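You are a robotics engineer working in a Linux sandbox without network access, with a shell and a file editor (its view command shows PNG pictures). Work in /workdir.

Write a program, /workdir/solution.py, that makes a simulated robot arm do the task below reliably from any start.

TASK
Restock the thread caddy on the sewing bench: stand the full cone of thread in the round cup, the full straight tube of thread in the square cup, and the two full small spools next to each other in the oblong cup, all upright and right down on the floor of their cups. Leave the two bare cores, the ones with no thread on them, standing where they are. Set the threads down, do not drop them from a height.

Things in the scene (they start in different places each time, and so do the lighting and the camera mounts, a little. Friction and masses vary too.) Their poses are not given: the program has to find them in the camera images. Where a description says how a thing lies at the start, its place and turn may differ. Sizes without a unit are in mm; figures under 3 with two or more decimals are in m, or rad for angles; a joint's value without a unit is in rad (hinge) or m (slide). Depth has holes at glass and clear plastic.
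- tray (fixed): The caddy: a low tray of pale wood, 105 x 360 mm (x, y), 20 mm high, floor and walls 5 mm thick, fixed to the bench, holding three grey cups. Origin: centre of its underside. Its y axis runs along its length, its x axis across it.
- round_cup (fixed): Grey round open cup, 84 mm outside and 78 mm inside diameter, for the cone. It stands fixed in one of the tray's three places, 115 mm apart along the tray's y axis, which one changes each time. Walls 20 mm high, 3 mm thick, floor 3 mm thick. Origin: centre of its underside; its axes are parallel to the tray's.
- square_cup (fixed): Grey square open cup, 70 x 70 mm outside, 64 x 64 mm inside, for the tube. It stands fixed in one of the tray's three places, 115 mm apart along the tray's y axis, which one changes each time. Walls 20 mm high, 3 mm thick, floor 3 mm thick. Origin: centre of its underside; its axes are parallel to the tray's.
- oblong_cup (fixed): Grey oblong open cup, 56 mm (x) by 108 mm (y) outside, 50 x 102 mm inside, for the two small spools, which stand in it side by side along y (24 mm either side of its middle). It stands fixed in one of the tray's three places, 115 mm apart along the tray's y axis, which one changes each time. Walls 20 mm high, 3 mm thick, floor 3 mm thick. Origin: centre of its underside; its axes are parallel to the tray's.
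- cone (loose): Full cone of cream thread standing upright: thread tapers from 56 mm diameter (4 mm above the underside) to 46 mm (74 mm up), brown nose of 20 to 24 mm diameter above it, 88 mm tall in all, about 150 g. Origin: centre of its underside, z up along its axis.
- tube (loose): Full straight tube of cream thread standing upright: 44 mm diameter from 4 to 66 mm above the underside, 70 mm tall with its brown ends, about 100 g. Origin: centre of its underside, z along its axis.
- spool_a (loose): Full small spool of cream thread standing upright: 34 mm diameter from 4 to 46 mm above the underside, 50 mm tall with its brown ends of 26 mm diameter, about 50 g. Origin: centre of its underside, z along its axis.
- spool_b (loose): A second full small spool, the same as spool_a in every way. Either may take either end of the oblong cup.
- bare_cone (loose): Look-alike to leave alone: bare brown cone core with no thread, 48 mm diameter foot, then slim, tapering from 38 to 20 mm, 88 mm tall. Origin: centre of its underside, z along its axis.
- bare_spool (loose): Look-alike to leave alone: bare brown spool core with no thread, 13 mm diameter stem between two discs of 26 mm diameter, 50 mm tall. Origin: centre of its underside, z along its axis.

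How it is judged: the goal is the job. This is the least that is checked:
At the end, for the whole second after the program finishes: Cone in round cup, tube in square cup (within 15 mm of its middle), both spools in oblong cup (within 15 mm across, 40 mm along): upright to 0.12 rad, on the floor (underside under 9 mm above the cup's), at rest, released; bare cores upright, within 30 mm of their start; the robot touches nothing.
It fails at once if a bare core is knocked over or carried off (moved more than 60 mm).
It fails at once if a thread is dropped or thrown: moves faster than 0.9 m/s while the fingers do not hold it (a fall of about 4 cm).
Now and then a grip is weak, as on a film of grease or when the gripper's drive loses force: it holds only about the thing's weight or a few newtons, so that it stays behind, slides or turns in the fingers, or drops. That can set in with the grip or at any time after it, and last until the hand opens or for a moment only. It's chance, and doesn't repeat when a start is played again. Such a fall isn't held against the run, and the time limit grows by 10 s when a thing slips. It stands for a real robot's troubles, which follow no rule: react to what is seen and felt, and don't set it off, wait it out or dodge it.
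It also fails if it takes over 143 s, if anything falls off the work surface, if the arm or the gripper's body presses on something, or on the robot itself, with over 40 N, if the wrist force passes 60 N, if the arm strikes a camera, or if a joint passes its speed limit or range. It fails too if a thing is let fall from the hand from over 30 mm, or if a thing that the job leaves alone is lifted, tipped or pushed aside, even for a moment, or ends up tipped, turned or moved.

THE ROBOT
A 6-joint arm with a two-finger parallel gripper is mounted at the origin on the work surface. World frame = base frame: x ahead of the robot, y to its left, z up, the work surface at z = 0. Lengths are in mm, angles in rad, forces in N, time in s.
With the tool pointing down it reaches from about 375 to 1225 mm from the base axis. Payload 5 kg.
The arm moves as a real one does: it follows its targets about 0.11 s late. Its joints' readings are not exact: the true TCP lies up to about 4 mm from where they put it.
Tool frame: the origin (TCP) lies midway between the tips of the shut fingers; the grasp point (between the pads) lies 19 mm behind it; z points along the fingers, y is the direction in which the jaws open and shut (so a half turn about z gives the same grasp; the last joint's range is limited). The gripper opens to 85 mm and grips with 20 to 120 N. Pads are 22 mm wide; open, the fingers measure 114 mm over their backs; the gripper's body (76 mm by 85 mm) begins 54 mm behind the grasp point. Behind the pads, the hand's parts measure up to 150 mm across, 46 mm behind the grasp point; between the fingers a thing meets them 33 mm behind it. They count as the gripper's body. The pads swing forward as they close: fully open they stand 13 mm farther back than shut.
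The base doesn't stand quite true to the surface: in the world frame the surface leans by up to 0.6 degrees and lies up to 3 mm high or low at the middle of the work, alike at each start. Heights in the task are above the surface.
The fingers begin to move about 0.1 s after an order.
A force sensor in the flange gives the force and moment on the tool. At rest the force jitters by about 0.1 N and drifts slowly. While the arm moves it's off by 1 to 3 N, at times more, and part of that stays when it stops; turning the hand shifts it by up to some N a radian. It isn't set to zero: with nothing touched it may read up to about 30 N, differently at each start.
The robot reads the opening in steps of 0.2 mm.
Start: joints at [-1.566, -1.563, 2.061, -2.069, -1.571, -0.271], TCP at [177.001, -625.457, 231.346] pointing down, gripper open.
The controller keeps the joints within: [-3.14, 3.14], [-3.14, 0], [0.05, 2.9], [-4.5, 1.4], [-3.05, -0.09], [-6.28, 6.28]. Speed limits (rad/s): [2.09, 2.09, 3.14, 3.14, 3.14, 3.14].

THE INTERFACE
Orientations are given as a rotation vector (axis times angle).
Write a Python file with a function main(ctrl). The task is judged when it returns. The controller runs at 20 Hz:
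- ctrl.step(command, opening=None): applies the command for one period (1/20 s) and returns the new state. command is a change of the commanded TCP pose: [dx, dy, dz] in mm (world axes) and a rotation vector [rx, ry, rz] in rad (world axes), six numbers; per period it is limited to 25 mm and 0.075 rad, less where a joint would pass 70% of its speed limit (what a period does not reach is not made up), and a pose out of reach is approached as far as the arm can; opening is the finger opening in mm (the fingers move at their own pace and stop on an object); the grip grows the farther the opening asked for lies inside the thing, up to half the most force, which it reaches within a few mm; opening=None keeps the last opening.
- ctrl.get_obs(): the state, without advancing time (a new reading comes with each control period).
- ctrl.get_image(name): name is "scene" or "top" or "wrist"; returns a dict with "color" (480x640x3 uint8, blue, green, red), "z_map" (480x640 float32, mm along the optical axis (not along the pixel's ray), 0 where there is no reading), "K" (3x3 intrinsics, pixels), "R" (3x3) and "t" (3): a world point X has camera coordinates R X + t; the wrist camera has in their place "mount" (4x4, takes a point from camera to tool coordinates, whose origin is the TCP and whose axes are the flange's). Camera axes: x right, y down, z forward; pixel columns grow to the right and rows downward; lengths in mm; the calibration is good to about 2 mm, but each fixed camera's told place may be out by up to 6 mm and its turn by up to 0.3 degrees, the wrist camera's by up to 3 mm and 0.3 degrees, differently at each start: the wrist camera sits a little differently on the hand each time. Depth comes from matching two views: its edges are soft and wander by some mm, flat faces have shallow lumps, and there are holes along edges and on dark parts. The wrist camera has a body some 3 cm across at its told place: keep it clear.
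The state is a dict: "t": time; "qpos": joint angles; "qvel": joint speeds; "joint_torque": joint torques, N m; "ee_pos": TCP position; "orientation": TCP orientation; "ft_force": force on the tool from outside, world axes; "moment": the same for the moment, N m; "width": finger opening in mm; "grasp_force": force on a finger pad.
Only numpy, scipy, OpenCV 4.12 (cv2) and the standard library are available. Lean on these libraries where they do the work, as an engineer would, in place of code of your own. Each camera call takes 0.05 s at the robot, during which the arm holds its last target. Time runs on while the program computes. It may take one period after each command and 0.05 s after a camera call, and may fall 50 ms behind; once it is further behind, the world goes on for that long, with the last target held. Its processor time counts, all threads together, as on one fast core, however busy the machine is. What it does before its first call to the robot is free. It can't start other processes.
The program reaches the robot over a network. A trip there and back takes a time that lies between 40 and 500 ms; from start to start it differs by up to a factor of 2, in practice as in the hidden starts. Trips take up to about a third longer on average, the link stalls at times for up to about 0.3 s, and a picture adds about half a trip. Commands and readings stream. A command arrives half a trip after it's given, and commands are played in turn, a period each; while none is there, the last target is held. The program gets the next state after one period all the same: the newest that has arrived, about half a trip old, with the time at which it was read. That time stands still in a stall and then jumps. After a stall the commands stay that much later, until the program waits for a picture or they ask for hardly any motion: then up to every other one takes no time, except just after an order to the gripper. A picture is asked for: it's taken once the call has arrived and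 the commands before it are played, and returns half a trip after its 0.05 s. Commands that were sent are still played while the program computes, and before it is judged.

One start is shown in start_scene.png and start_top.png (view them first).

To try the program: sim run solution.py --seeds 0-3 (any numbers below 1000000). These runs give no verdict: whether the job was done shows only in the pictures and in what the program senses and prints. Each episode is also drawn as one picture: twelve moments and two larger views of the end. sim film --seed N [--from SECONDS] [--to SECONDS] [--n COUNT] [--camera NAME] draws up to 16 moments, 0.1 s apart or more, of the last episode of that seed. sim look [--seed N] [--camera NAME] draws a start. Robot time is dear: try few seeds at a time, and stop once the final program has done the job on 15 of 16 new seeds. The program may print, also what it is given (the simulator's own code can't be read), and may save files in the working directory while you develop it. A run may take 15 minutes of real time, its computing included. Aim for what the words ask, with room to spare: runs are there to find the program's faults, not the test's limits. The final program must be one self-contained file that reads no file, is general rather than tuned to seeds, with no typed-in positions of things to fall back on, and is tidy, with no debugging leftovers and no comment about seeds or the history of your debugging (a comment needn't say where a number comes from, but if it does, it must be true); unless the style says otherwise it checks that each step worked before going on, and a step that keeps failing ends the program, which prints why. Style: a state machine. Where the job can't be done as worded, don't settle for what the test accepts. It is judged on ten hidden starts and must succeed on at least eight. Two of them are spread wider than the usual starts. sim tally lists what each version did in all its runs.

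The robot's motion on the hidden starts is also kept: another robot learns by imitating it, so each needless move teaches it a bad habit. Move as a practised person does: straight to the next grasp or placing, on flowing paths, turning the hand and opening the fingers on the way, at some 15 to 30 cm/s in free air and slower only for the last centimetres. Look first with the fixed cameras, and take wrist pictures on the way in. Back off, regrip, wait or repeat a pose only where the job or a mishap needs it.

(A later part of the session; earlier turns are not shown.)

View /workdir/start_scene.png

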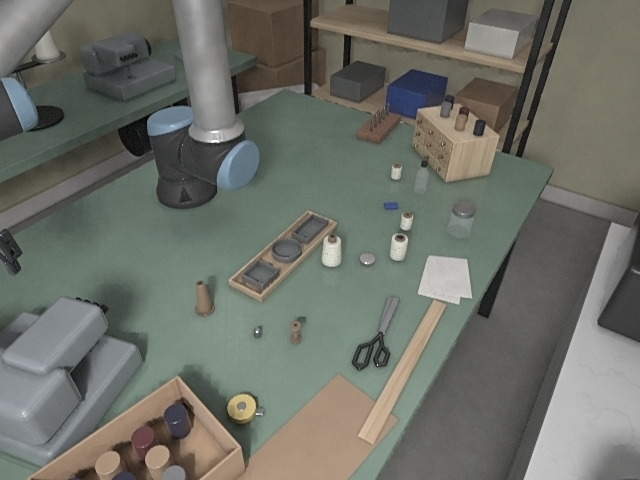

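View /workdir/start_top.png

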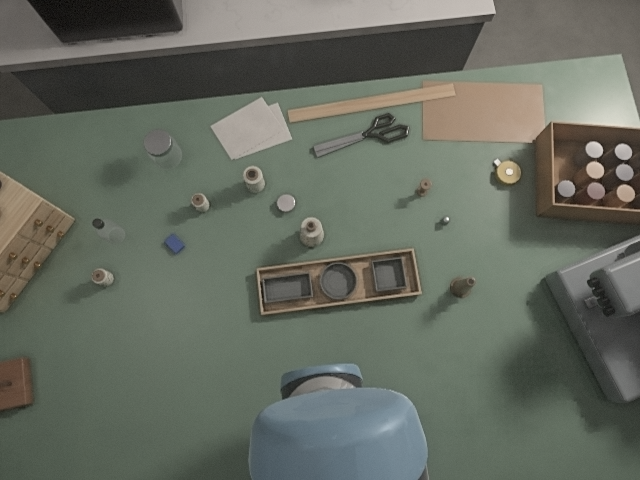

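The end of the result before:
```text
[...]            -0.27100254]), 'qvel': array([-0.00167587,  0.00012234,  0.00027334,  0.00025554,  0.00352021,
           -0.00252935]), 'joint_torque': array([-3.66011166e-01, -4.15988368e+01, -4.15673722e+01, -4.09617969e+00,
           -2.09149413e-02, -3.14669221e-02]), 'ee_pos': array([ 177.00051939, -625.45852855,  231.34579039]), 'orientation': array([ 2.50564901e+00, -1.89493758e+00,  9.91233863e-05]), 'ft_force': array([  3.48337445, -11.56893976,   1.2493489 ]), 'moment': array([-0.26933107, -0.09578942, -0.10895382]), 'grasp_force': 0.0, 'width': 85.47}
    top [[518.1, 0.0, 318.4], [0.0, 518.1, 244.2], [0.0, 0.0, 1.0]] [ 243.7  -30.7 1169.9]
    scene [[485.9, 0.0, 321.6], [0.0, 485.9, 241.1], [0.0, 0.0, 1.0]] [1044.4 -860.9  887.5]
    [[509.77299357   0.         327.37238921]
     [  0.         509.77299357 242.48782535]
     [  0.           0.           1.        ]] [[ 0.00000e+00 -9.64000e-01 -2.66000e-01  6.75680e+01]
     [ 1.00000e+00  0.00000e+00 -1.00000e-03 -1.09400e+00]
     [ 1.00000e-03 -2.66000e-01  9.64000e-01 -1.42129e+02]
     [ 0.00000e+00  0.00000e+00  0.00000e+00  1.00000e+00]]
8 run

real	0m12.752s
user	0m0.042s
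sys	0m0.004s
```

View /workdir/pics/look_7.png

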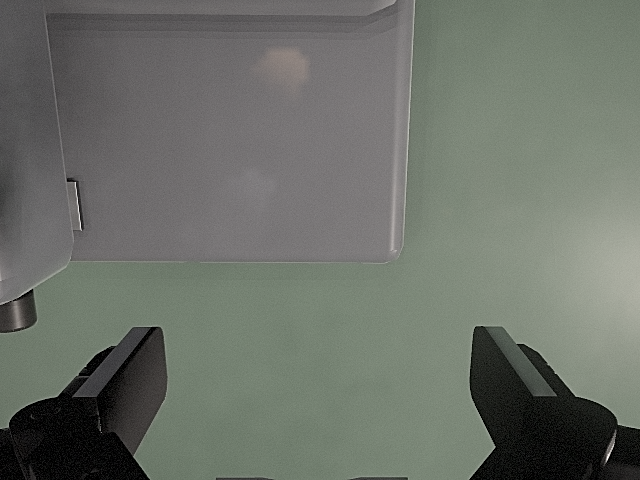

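```bash
cd /workdir; i=0; for n in 66698 82572 99526 49895 87789 40042 72423 35888; do mv data/g_$n.pkl data/s$i.pkl; i=$((i+1)); done
cat > viz.py <<'E'
import pickle,numpy as np,cv2
def cloud(im):
    z=im['z_map'];v,u=np.indices(z.shape);K=im['K']
    P=np.dstack([(u-K[0,2])/K[0,0]*z,(v-K[1,2])/K[1,1]*z,z])
    return (P-im['t'])@im['R'],z>0
def ortho(im,res=1.5,zmax=120):
    W,ok=cloud(im);P=W[ok];C=im['color'][ok]
    o=np.argsort(P[:,2]);P=P[o];C=C[o]
    r=((1050-P[:,0])/res).astype(int);c=((750-P[:,1])/res).astype(int)
    H,Wd=int(1000/res),int(1550/res)
    k=(r>=0)&(r<H-1)&(c>=0)&(c<Wd-1)&(P[:,2]<500)
    a=np.zeros((H,Wd,3),np.uint8);b=a.copy()
    col=cv2.applyColorMap(np.clip((P[:,2]+10)/zmax*255,0,255).astype(np.uint8)[:,None],cv2.COLORMAP_TURBO)[:,0]
    for dr in (0,1):
      for dc in (0,1):
        a[r[k]+dr,c[k]+dc]=C[k];b[r[k]+dr,c[k]+dc]=col[k]
    return a,b
if __name__=='__main__':
    d=pickle.load(open('data/s0.pkl','rb'))
    a,b=ortho(d['top']);c,e=ortho(d['scene'])
    cv2.imwrite('m.png',np.vstack([np.hstack([a,b]),np.hstack([c,e])]))
    for n in('top','scene'):
        W,ok=cloud(d[n]);
        k=ok&(W[...,0]>100)&(W[...,0]<900)&(W[...,1]<-450)&(W[...,1]>-900)
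        for x in range(100,900,50):
            print(x,[int(W[...,2][m].max()) if (m:=k&(abs(W[...,0]-x)<25)&(abs(W[...,1]-y)<25)).any() else -99 for y in range(-450,-900,-50)])
E
python3 viz.py
```

View /workdir/m.png

```text
100 [8, 8, 9, 31, 28, 6, -99, -99, -99]
150 [11, 8, 10, 73, 77, 38, -99, -99, -99]
200 [9, 8, 68, 79, 77, -99, -99, -99, -99]
250 [10, 8, 75, 78, 74, 74, -99, -99, -99]
300 [9, 10, 202, 205, 153, 79, -99, -99, -99]
350 [7, 10, 206, 207, -99, -99, -99, -99, -99]
400 [8, 7, 204, 206, 196, -99, -99, -99, -99]
450 [8, 8, 9, 74, 124, 122, 41, -99, -99]
500 [10, 8, 10, 7, 76, 80, 57, -99, -99]
550 [10, 10, 88, 81, 82, 78, 67, -99, -99]
600 [10, 11, 90, 73, 71, 70, 71, -99, -99]
650 [25, 27, 85, 70, 71, 70, 72, -99, -99]
700 [23, 24, 87, 85, 83, 82, 84, -99, -99]
750 [11, 11, 15, 85, 82, 73, 29, 15, -99]
800 [12, 17, 13, 22, 20, 14, 7, 8, -99]
850 [12, 14, 10, 12, 9, 10, 9, 9, -8]
100 [4, 30, 262, 63, 59, 47, -99, -99, -99]
150 [572, 572, -99, 294, 76, 90, -99, -99, -99]
200 [573, 573, 526, 344, 108, 107, -99, -99, -99]
250 [13, 63, -99, 350, 161, 168, -99, -99, -99]
300 [4, 114, 187, 201, 201, 194, 180, 33, -4]
350 [6, 39, 197, 202, 202, 199, 186, 177, 0]
400 [2, 49, 195, 202, 199, 201, 180, 177, -2]
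450 [2, 1, 4, 66, 95, 176, 180, 171, -99]
500 [4, 22, 66, 77, 80, 80, 82, 81, -99]
550 [5, 26, 80, 79, 81, 64, 61, -99, -99]
600 [2, 8, 76, 65, 64, 65, 57, -99, -99]
650 [21, 21, 76, 5, 62, 62, -99, -99, -99]
700 [17, 16, 75, 77, 79, -99, -99, -99, -99]
750 [2, 2, 48, 82, 82, -99, -99, -99, -99]
800 [4, 3, 1, -4, -99, -99, -99, -99, -99]
850 [4, 4, 3, -99, -99, -99, -99, -99, -99]
```

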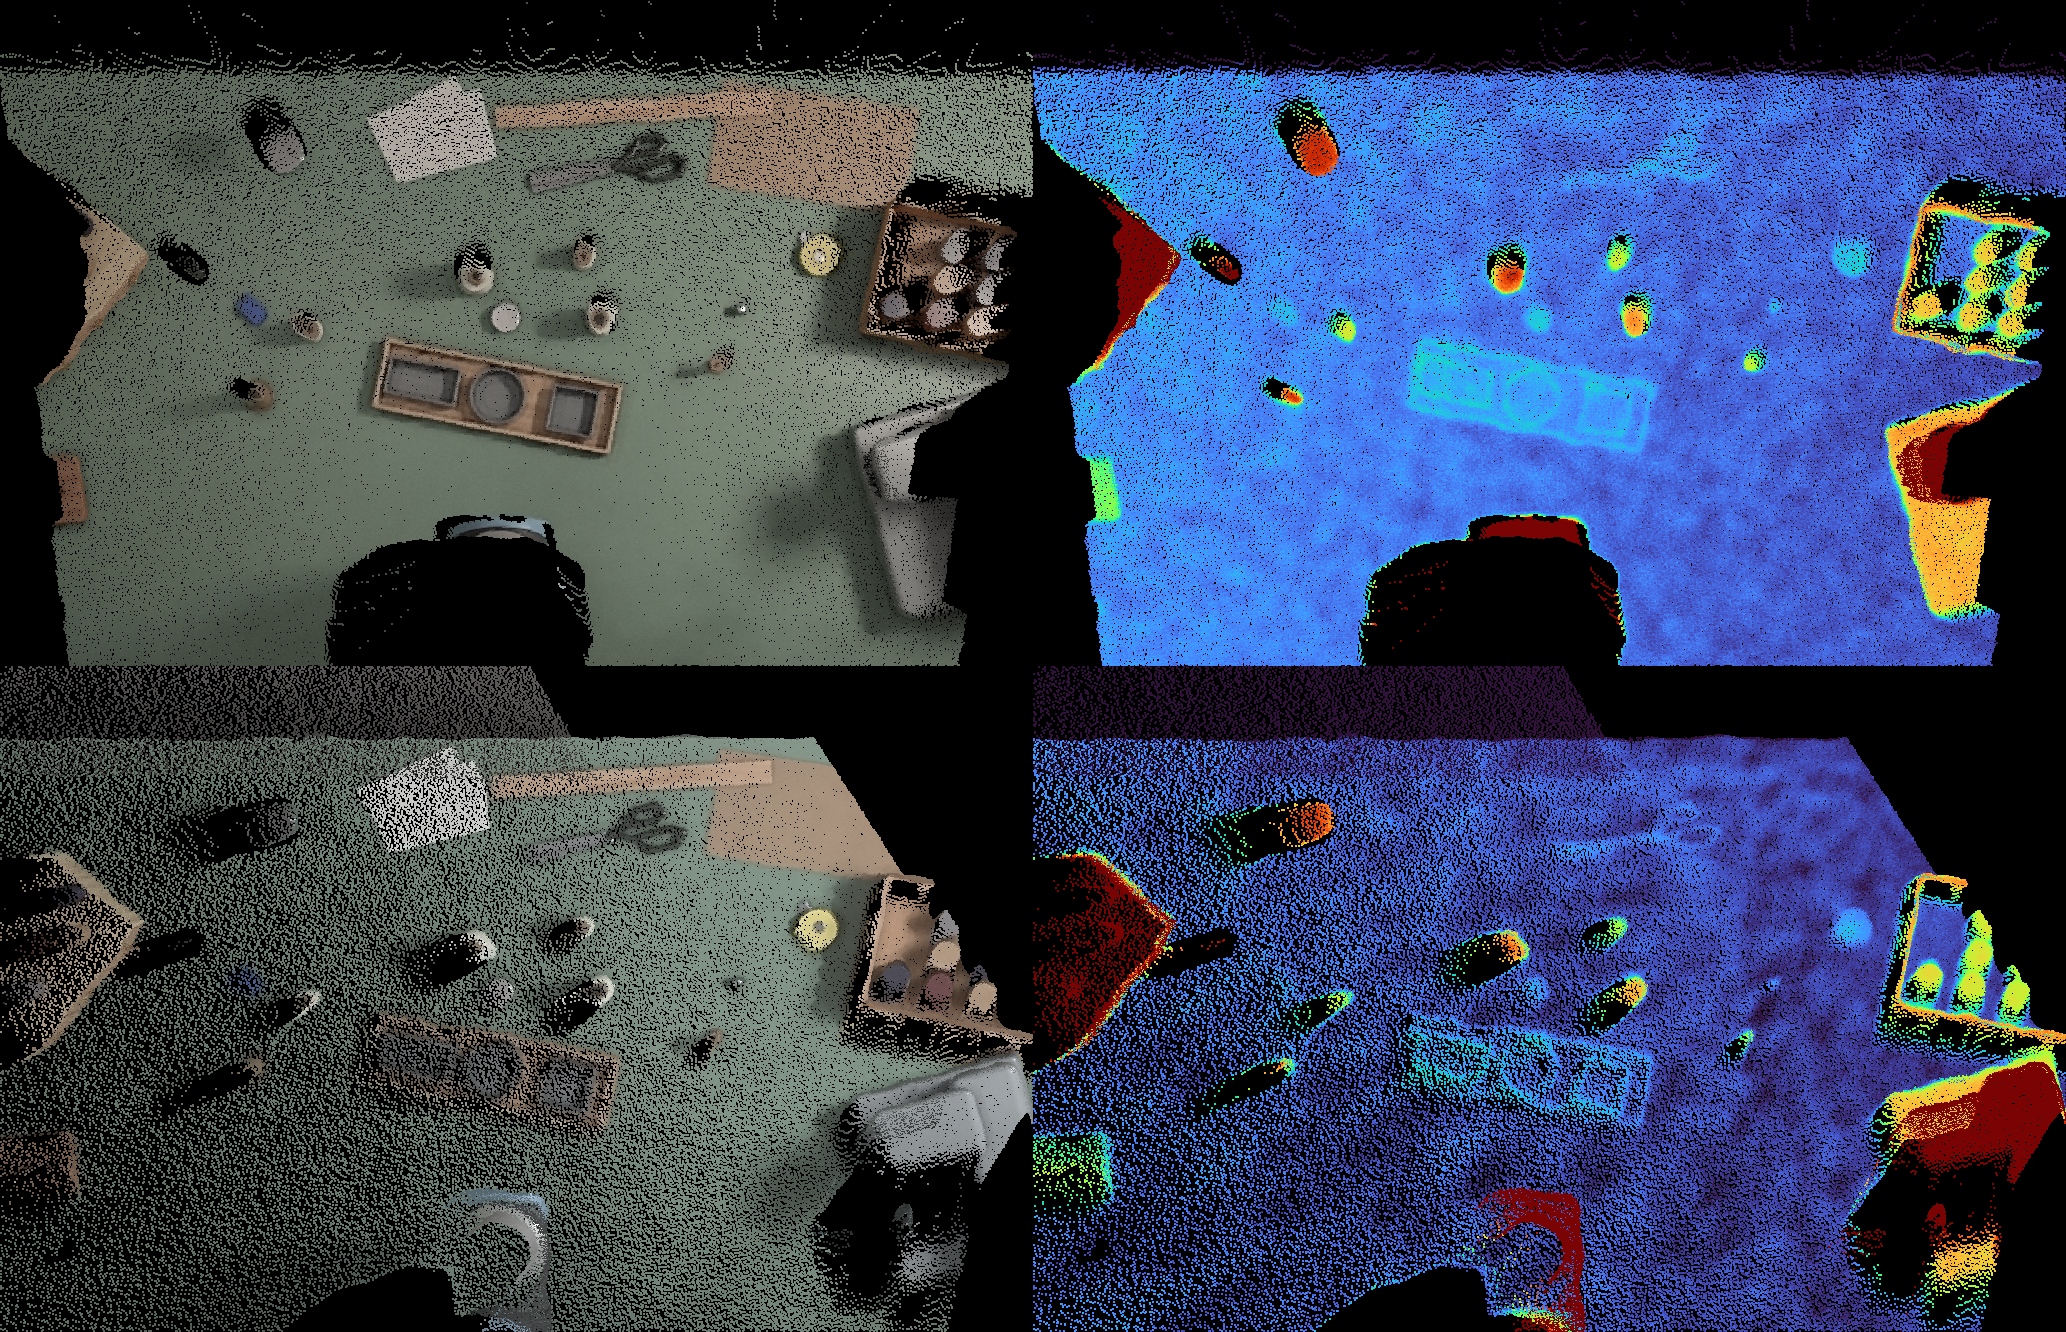

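```bash
cd /workdir; cat > v2.py <<'E'
from viz import *
rows=[]
for s in (1,4,5):
    d=pickle.load(open(f'data/s{s}.pkl','rb'))
    im=d['top'];W,ok=cloud(im)
    col=cv2.applyColorMap(np.clip((W[...,2]+10)/120*255,0,255).astype(np.uint8),cv2.COLORMAP_TURBO);col[~ok]=0
    sl=np.s_[140:330,80:500]
    rows.append(np.hstack([cv2.resize(x[sl],None,fx=2.3,fy=2.3,interpolation=cv2.INTER_CUBIC) for x in (im['color'],col)]))
cv2.imwrite('m.png',np.vstack(rows))
cv2.imwrite('m2.png',np.vstack([np.hstack([pickle.load(open(f'data/s{s}.pkl','rb'))['scene']['color'] for s in (a,a+1)]) for a in (1,3,5)]))
E
python3 v2.py
```

View /workdir/m.png

View /workdir/m2.png

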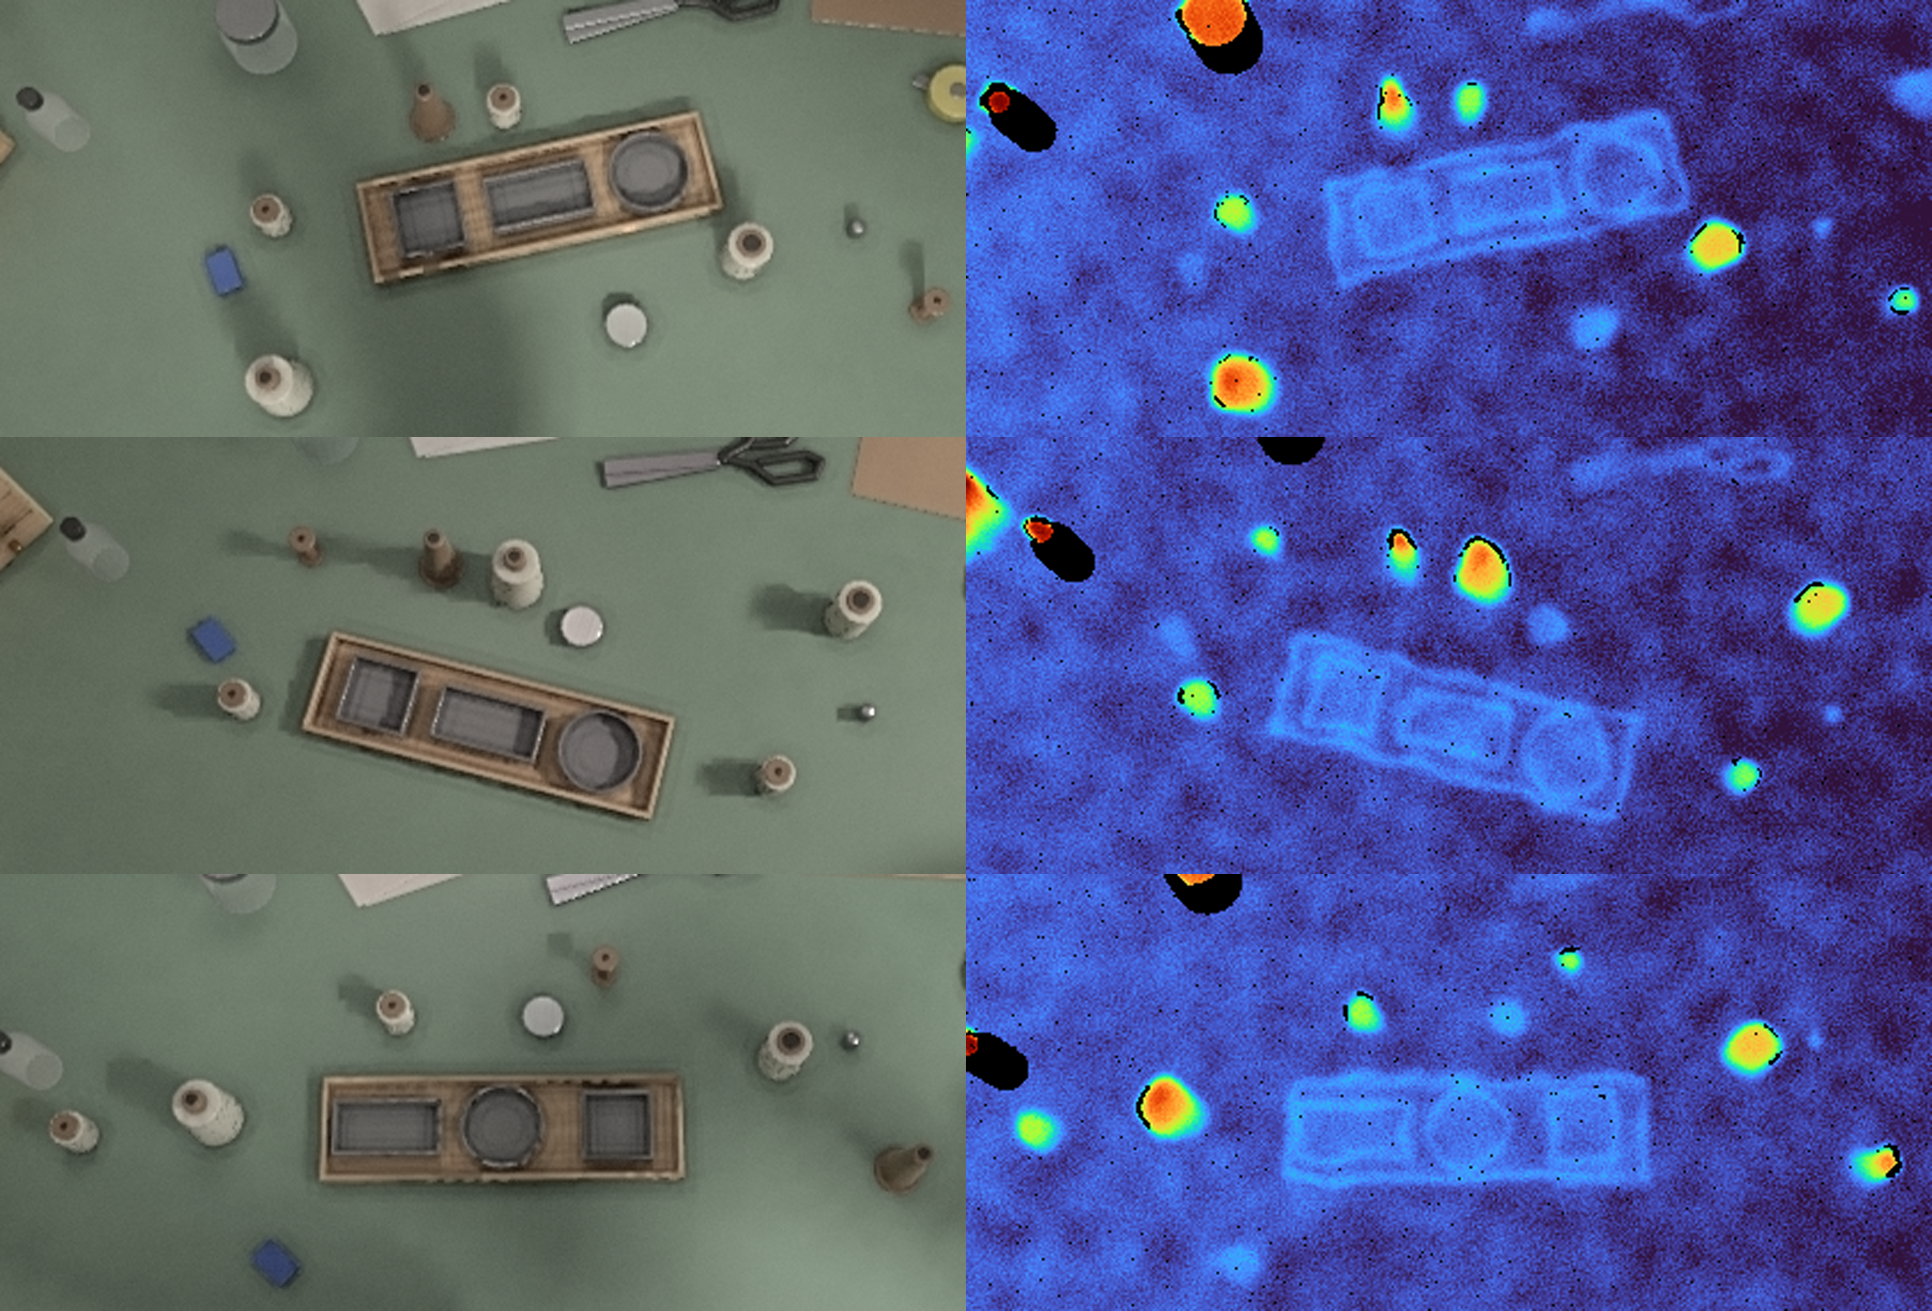

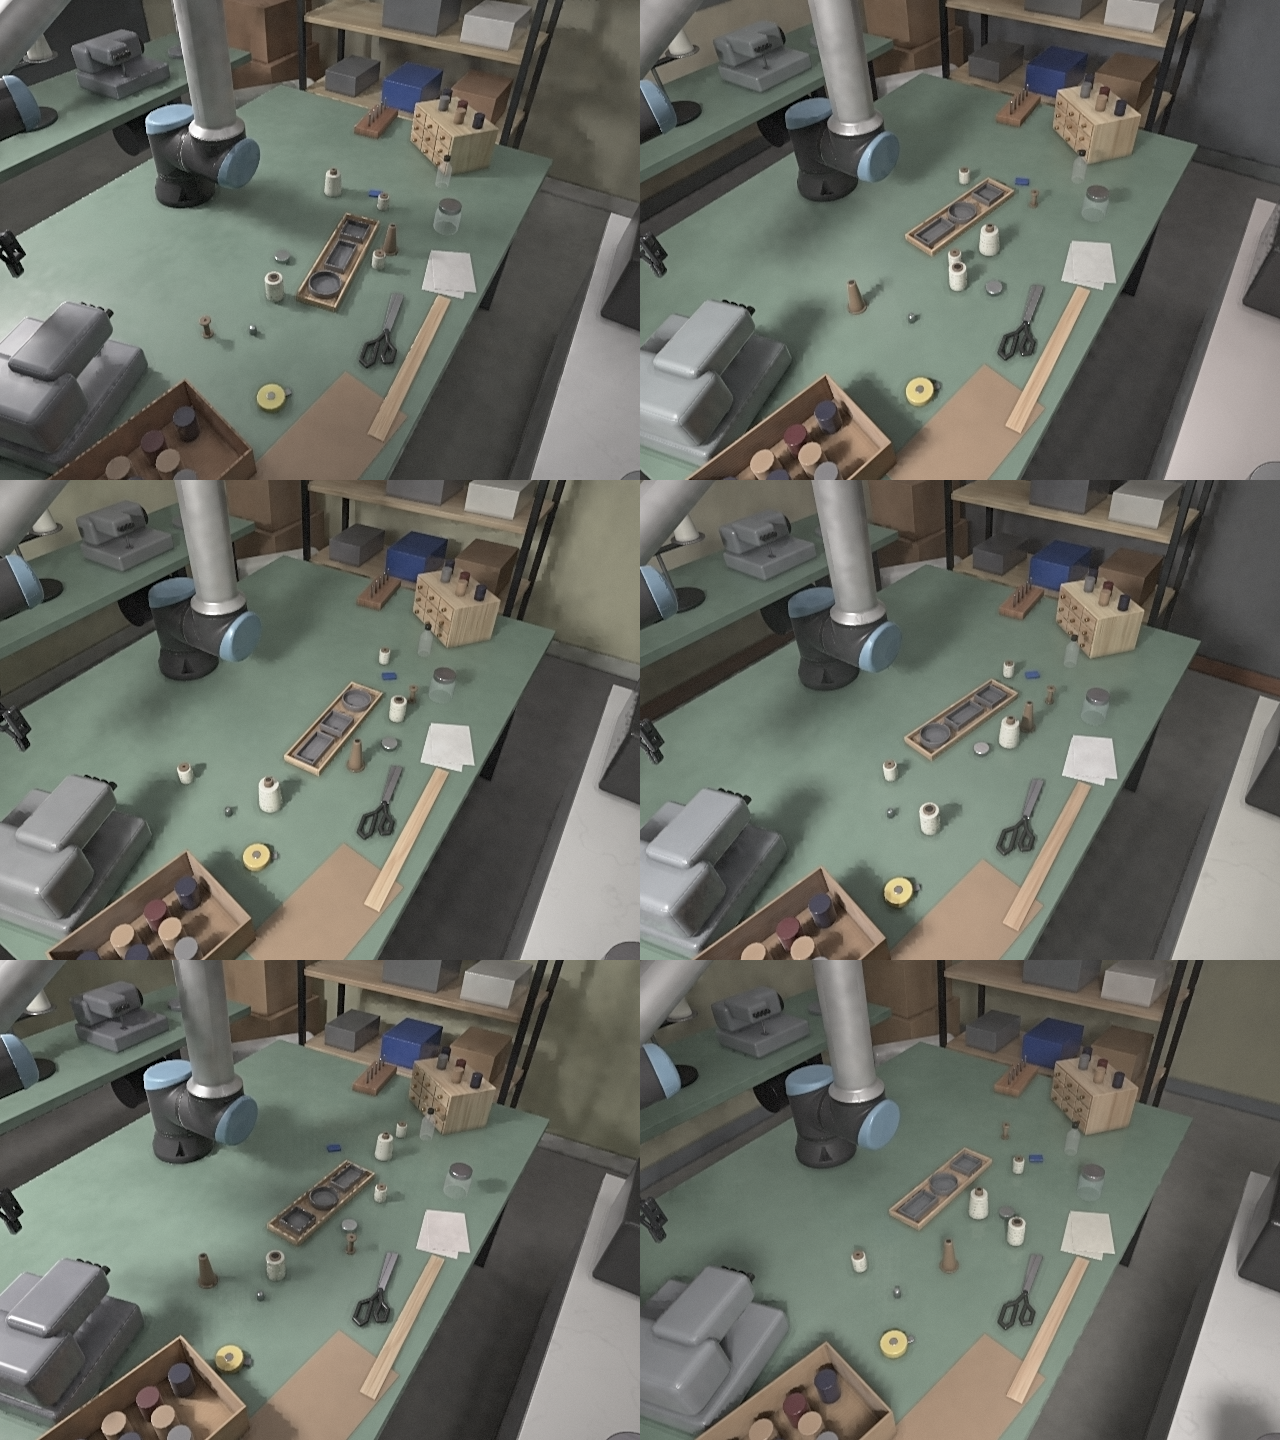

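```bash
cd /workdir; cat > v3.py <<'E'
from viz import *
from scipy import ndimage as ni
np.set_printoptions(precision=2,suppress=True,linewidth=160)
for s in range(8):
    d=pickle.load(open(f'data/s{s}.pkl','rb'))
    im=d['top'];W,ok=cloud(im)
    k=ok&(abs(W[...,2])<15)&(W[...,0]<900)
    P=W[k][::20]
    A=np.c_[P[:,:2]-[550,0],np.ones(len(P))];m=np.ones(len(P),bool)
    for _ in range(4):
        c=np.linalg.lstsq(A[m],P[m,2],rcond=None)[0];m=abs(A@c-P[:,2])<4
    h=W[...,2]-((W[...,:2]-[550,0])@c[:2]+c[2])
    L=np.log(cv2.GaussianBlur(im['color'],(3,3),0).astype(float)+1);rg=L[...,2]-L[...,1];bg=L[...,0]-L[...,1]
    print(s,'plane',c*[1000,1000,1],'bench',np.median(rg[k]).round(2),np.median(bg[k]).round(2),np.median(im['color'][...,1][k]))
    lab,n=ni.label(ok&(h>28))
    for i in range(1,n+1):
        m=lab==i
        if 20<m.sum()<1500:
            print('   ',m.sum(),np.median(W[m],0)[:2].round(),'h',np.percentile(h[m],[50,90,99]).round(),'rg',np.percentile(rg[m],[15,50,85]),'bg',np.percentile(bg[m],[15,50,85]),'G',np.percentile(im['color'][...,1][m],[15,50,85]).round())
E
python3 v3.py
```

```text
0 plane [2.61 8.54 7.4 ] bench -0.1 -0.14 113.0
    602 [819. 321.] h [83. 87. 89.] rg [-0.04  0.03  0.03] bg [-0.08 -0.03 -0.03] G [100. 110. 115.]
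    180 [ 661. -126.] h [43. 51. 54.] rg [0.01 0.08 0.16] bg [-0.17 -0.15 -0.11] G [ 92. 107. 155.]
    461 [628.  37.] h [69. 85. 91.] rg [0.   0.03 0.1 ] bg [-0.14 -0.11 -0.09] G [ 91. 127. 169.]
    92 [642. 454.] h [ 99. 108. 112.] rg [-0.05 -0.03  0.  ] bg [-0.15 -0.12 -0.08] G [38. 50. 66.]
    341 [ 568. -149.] h [61. 70. 74.] rg [0.01 0.05 0.12] bg [-0.16 -0.11 -0.09] G [ 82. 118. 175.]
    152 [553. 278.] h [44. 50. 53.] rg [0.03 0.09 0.15] bg [-0.16 -0.13 -0.1 ] G [ 94. 102. 156.]
    106 [ 504. -325.] h [42. 51. 53.] rg [0.07 0.13 0.16] bg [-0.18 -0.15 -0.14] G [ 92. 117. 119.]
    180 [452. 357.] h [61. 81. 86.] rg [0.1  0.15 0.17] bg [-0.23 -0.21 -0.17] G [65. 84. 95.]
    443 [306. 643.] h [31. 33. 35.] rg [0.3  0.31 0.33] bg [-0.27 -0.25 -0.24] G [70. 76. 81.]
    1196 [256.  -3.] h [248. 282. 329.] rg [-0.14 -0.09  0.04] bg [-0.05  0.01  0.06] G [ 53. 101. 139.]
1 plane [ 2.57 12.24 -2.34] bench -0.1 -0.14 122.0
    600 [762. 281.] h [83. 87. 91.] rg [-0.03  0.01  0.02] bg [-0.08 -0.04 -0.04] G [ 98. 107. 111.]
    215 [665. 104.] h [53. 79. 84.] rg [0.06 0.15 0.18] bg [-0.23 -0.21 -0.16] G [ 83.  93. 103.]
    134 [675.  29.] h [42. 49. 53.] rg [0.04 0.1  0.16] bg [-0.18 -0.15 -0.11] G [102. 111. 170.]
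    66 [670. 481.] h [101. 106. 108.] rg [-0.04 -0.02  0.02] bg [-0.13 -0.1  -0.08] G [46. 64. 80.]
    173 [565. 265.] h [45. 51. 55.] rg [0.03 0.09 0.15] bg [-0.18 -0.15 -0.11] G [ 92. 105. 155.]
    354 [ 507. -206.] h [64. 72. 75.] rg [0.01 0.04 0.11] bg [-0.15 -0.11 -0.09] G [ 96. 148. 187.]
    78 [ 451. -388.] h [41. 50. 53.] rg [0.07 0.14 0.17] bg [-0.19 -0.17 -0.17] G [105. 114. 116.]
    553 [391. 250.] h [68. 83. 90.] rg [0.   0.02 0.09] bg [-0.14 -0.1  -0.09] G [111. 159. 181.]
    698 [296. 672.] h [31. 36. 57.] rg [0.31 0.33 0.36] bg [-0.26 -0.25 -0.23] G [69. 81. 87.]
    486 [254.  -3.] h [246. 263. 333.] rg [-0.16 -0.14 -0.11] bg [0.03 0.05 0.06] G [ 87.  98. 115.]
2 plane [ 6.68  7.78 -0.18] bench -0.1 -0.14 113.0
    72 [1235.  602.] h [36. 42. 45.] rg [0.06 0.09 0.14] bg [-0.13 -0.1  -0.06] G [11. 18. 25.]
    39 [1237.  560.] h [32. 36. 38.] rg [0.04 0.05 0.09] bg [-0.11 -0.1  -0.05] G [15. 20. 23.]
    634 [788. 295.] h [83. 87. 89.] rg [-0.03  0.03  0.04] bg [-0.08 -0.03 -0.03] G [105. 145. 152.]
    1208 [ 628. -664.] h [54. 65. 69.] rg [0.12 0.23 0.36] bg [-0.29 -0.15 -0.02] G [ 38.  90. 144.]
    201 [ 641. -791.] h [38. 50. 53.] rg [0.19 0.23 0.44] bg [-0.27 -0.17 -0.12] G [30. 39. 47.]
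    60 [680. 433.] h [103. 109. 110.] rg [-0.02  0.    0.03] bg [-0.11 -0.09 -0.06] G [46. 61. 67.]
    334 [ 602. -144.] h [59. 69. 73.] rg [0.01 0.05 0.13] bg [-0.15 -0.12 -0.09] G [ 82. 112. 168.]
    406 [595.   9.] h [68. 81. 87.] rg [0.02 0.04 0.11] bg [-0.15 -0.11 -0.09] G [ 87. 116. 168.]
    78 [620. 245.] h [39. 46. 49.] rg [0.12 0.16 0.19] bg [-0.19 -0.16 -0.15] G [ 76. 101. 105.]
    174 [557. -93.] h [45. 52. 56.] rg [0.03 0.1  0.16] bg [-0.17 -0.14 -0.11] G [ 97. 107. 151.]
    176 [ 426. -331.] h [58. 81. 85.] rg [0.06 0.09 0.13] bg [-0.25 -0.22 -0.15] G [59. 66. 95.]
    172 [374. 239.] h [42. 48. 51.] rg [0.03 0.11 0.17] bg [-0.17 -0.15 -0.1 ] G [ 86.  94. 135.]
    959 [316. 661.] h [31. 38. 59.] rg [0.29 0.3  0.31] bg [-0.27 -0.26 -0.25] G [73. 79. 83.]
3 plane [3.87 3.87 1.03] bench -0.11 -0.14 111.0
    582 [749. 277.] h [81. 86. 89.] rg [-0.01  0.05  0.05] bg [-0.07 -0.02 -0.02] G [101. 109. 114.]
    355 [680. 118.] h [62. 71. 74.] rg [0.01 0.04 0.12] bg [-0.15 -0.11 -0.09] G [ 84. 131. 166.]
    70 [688. 214.] h [40. 48. 52.] rg [0.11 0.14 0.17] bg [-0.2  -0.17 -0.15] G [ 78. 100. 102.]
    136 [675. -98.] h [58. 84. 90.] rg [0.08 0.12 0.15] bg [-0.27 -0.22 -0.15] G [ 52.  64. 109.]
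    74 [614. 458.] h [103. 107. 110.] rg [-0.04 -0.02  0.02] bg [-0.15 -0.11 -0.08] G [39. 45. 73.]
    58 [ 660. -729.] h [35. 42. 45.] rg [0.25 0.27 0.3 ] bg [-0.26 -0.19 -0.16] G [24. 29. 36.]
    197 [528. 338.] h [45. 52. 56.] rg [0.01 0.07 0.15] bg [-0.17 -0.13 -0.1 ] G [ 87. 109. 159.]
    474 [ 566. -313.] h [64. 80. 86.] rg [-0.02  0.03  0.09] bg [-0.17 -0.12 -0.09] G [ 93. 117. 183.]
    81 [ 612. -721.] h [40. 49. 53.] rg [0.22 0.24 0.26] bg [-0.2  -0.17 -0.13] G [28. 33. 38.]
    29 [346. 635.] h [30. 32. 33.] rg [0.24 0.27 0.31] bg [-0.26 -0.23 -0.21] G [65. 69. 89.]
    915 [298. 663.] h [32. 39. 59.] rg [0.26 0.28 0.3 ] bg [-0.26 -0.24 -0.23] G [63. 69. 74.]
    200 [ 352. -367.] h [43. 50. 53.] rg [0.02 0.08 0.13] bg [-0.15 -0.14 -0.11] G [ 90. 115. 139.]
    25 [246.  92.] h [ 68. 133. 156.] rg [-0.11 -0.11 -0.1 ] bg [-0.14 -0.13 -0.12] G [111. 113. 114.]
4 plane [ 2.46  7.19 -2.42] bench -0.1 -0.14 111.0
    558 [783. 252.] h [82. 87. 91.] rg [-0.02  0.05  0.06] bg [-0.06 -0.01  0.  ] G [100. 108. 112.]
    78 [625. 464.] h [ 98. 104. 109.] rg [-0.04 -0.02  0.02] bg [-0.16 -0.12 -0.09] G [39. 45. 68.]
    95 [653. 257.] h [40. 50. 54.] rg [0.06 0.14 0.17] bg [-0.19 -0.17 -0.16] G [ 81.  96. 100.]
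    148 [643. 114.] h [51. 79. 89.] rg [0.11 0.15 0.16] bg [-0.25 -0.21 -0.17] G [52. 74. 98.]
    453 [627.  32.] h [65. 79. 85.] rg [0.02 0.04 0.1 ] bg [-0.15 -0.11 -0.09] G [ 90. 141. 172.]
    358 [ 621. -304.] h [58. 68. 71.] rg [-0.01  0.04  0.12] bg [-0.17 -0.13 -0.09] G [ 82. 113. 182.]
    174 [482. 301.] h [44. 50. 53.] rg [0.03 0.09 0.17] bg [-0.18 -0.15 -0.11] G [ 87.  96. 143.]
    110 [ 449. -238.] h [42. 48. 50.] rg [0.07 0.13 0.17] bg [-0.17 -0.15 -0.12] G [ 98. 111. 140.]
    129 [330. 641.] h [30. 33. 35.] rg [0.28 0.31 0.33] bg [-0.26 -0.25 -0.22] G [71. 76. 85.]
    38 [331. 679.] h [29. 31. 35.] rg [0.33 0.34 0.35] bg [-0.29 -0.27 -0.26] G [66. 69. 74.]
    420 [285. 662.] h [31. 40. 56.] rg [0.27 0.3  0.32] bg [-0.25 -0.24 -0.22] G [63. 76. 80.]
    592 [255. -19.] h [244. 262. 296.] rg [-0.15 -0.13 -0.09] bg [0.   0.05 0.06] G [ 76. 118. 153.]
    24 [146. 168.] h [336. 618. 650.] rg [-0.11 -0.11 -0.1 ] bg [-0.13 -0.1  -0.04] G [73. 76. 87.]
    46 [ 83. -98.] h [251. 556. 639.] rg [-0.09 -0.06  0.  ] bg [-0.16 -0.14 -0.06] G [ 64.  69. 136.]
5 plane [ 3.31  7.88 -0.98] bench -0.11 -0.14 116.0
    590 [811. 271.] h [84. 88. 92.] rg [-0.01  0.04  0.05] bg [-0.05  0.    0.01] G [114. 124. 131.]
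    37 [ 644. -787.] h [32. 36. 38.] rg [0.15 0.17 0.18] bg [-0.16 -0.15 -0.13] G [47. 52. 55.]
    53 [673. -94.] h [42. 48. 52.] rg [0.11 0.13 0.16] bg [-0.18 -0.15 -0.14] G [ 89. 105. 108.]
    141 [638. 118.] h [41. 48. 53.] rg [0.02 0.08 0.14] bg [-0.16 -0.12 -0.09] G [104. 120. 172.]
    384 [ 559. -259.] h [61. 71. 75.] rg [-0.01  0.03  0.11] bg [-0.15 -0.12 -0.09] G [ 74. 112. 148.]
    56 [626. 483.] h [102. 107. 108.] rg [-0.03 -0.01  0.02] bg [-0.12 -0.1  -0.08] G [42. 48. 65.]
    493 [554. 307.] h [65. 82. 89.] rg [0.01 0.02 0.09] bg [-0.14 -0.1  -0.09] G [100. 150. 165.]
    175 [552. 445.] h [41. 50. 53.] rg [0.03 0.09 0.16] bg [-0.19 -0.16 -0.1 ] G [ 85.  93. 141.]
    185 [ 434. -361.] h [51. 79. 84.] rg [0.07 0.1  0.12] bg [-0.26 -0.22 -0.17] G [61. 69. 90.]
    896 [308. 657.] h [31. 36. 58.] rg [0.26 0.27 0.28] bg [-0.24 -0.23 -0.22] G [76. 83. 89.]
    870 [252.  -2.] h [249. 280. 326.] rg [-0.17 -0.12  0.02] bg [-0.06  0.04  0.06] G [ 38.  89. 107.]
    33 [ 229. -101.] h [251. 538. 612.] rg [-0.11 -0.1  -0.1 ] bg [-0.12 -0.1  -0.07] G [136. 139. 141.]
    29 [214. 155.] h [174. 441. 552.] rg [-0.12 -0.12 -0.11] bg [-0.15 -0.14 -0.13] G [84. 86. 88.]
    39 [ 95. 156.] h [235. 584. 677.] rg [-0.11 -0.11 -0.08] bg [-0.14 -0.14 -0.11] G [76. 78. 80.]
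6 plane [4.85 2.79 6.78] bench -0.1 -0.14 107.0
    618 [780. 252.] h [82. 87. 90.] rg [-0.01  0.05  0.06] bg [-0.06 -0.02 -0.02] G [107. 117. 121.]
    311 [689. -28.] h [58. 70. 74.] rg [0.01 0.04 0.1 ] bg [-0.15 -0.12 -0.1 ] G [ 86. 112. 166.]
    88 [657. 415.] h [102. 108. 110.] rg [-0.07 -0.04  0.  ] bg [-0.16 -0.13 -0.1 ] G [40. 48. 70.]
    205 [ 591. -190.] h [61. 79. 84.] rg [0.02 0.04 0.06] bg [-0.21 -0.2  -0.15] G [ 66.  71. 103.]
    446 [552.   6.] h [66. 81. 87.] rg [0.   0.03 0.09] bg [-0.15 -0.11 -0.09] G [ 86. 120. 161.]
    161 [563. 234.] h [41. 48. 51.] rg [0.03 0.08 0.12] bg [-0.15 -0.14 -0.11] G [ 94. 100. 133.]
    81 [446. 376.] h [41. 48. 50.] rg [0.09 0.15 0.17] bg [-0.19 -0.17 -0.16] G [75. 90. 93.]
    164 [ 417. -314.] h [42. 48. 50.] rg [0.02 0.09 0.13] bg [-0.17 -0.15 -0.13] G [ 79. 106. 119.]
    160 [338. 648.] h [31. 34. 36.] rg [0.28 0.31 0.33] bg [-0.29 -0.27 -0.26] G [71. 74. 78.]
    160 [289. 647.] h [31. 33. 35.] rg [0.3  0.31 0.33] bg [-0.29 -0.28 -0.27] G [66. 71. 75.]
7 plane [8.13 6.6  5.62] bench -0.1 -0.13 112.0
    620 [775. 290.] h [81. 86. 89.] rg [-0.03  0.02  0.03] bg [-0.08 -0.03 -0.03] G [ 98. 120. 123.]
    149 [694.  18.] h [42. 49. 51.] rg [0.03 0.09 0.16] bg [-0.16 -0.13 -0.09] G [ 91. 102. 158.]
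    66 [611. 411.] h [100. 107. 112.] rg [-0.03 -0.02  0.02] bg [-0.1  -0.08 -0.06] G [39. 54. 78.]
    229 [ 675. -232.] h [56. 80. 87.] rg [0.02 0.1  0.13] bg [-0.25 -0.2  -0.13] G [ 55.  65. 116.]
    80 [614. 197.] h [40. 46. 49.] rg [0.07 0.13 0.17] bg [-0.16 -0.15 -0.14] G [ 91. 102. 105.]
    394 [ 593. -130.] h [61. 71. 74.] rg [-0.01  0.03  0.12] bg [-0.14 -0.11 -0.08] G [ 78. 114. 169.]
    34 [ 662. -724.] h [33. 37. 38.] rg [0.22 0.24 0.26] bg [-0.24 -0.16 -0.13] G [27. 34. 41.]
    510 [524. 293.] h [65. 85. 91.] rg [0.   0.03 0.1 ] bg [-0.13 -0.09 -0.08] G [ 88. 134. 161.]
    86 [ 606. -714.] h [39. 46. 50.] rg [0.24 0.25 0.29] bg [-0.23 -0.18 -0.15] G [21. 30. 35.]
    157 [ 479. -335.] h [41. 49. 52.] rg [0.03 0.1  0.14] bg [-0.14 -0.13 -0.1 ] G [ 89. 118. 143.]
    590 [314. 654.] h [32. 38. 48.] rg [0.28 0.3  0.32] bg [-0.25 -0.23 -0.22] G [62. 68. 72.]
    533 [255. -15.] h [247. 260. 289.] rg [-0.15 -0.13 -0.09] bg [0.05 0.07 0.08] G [ 71. 116. 148.]
```

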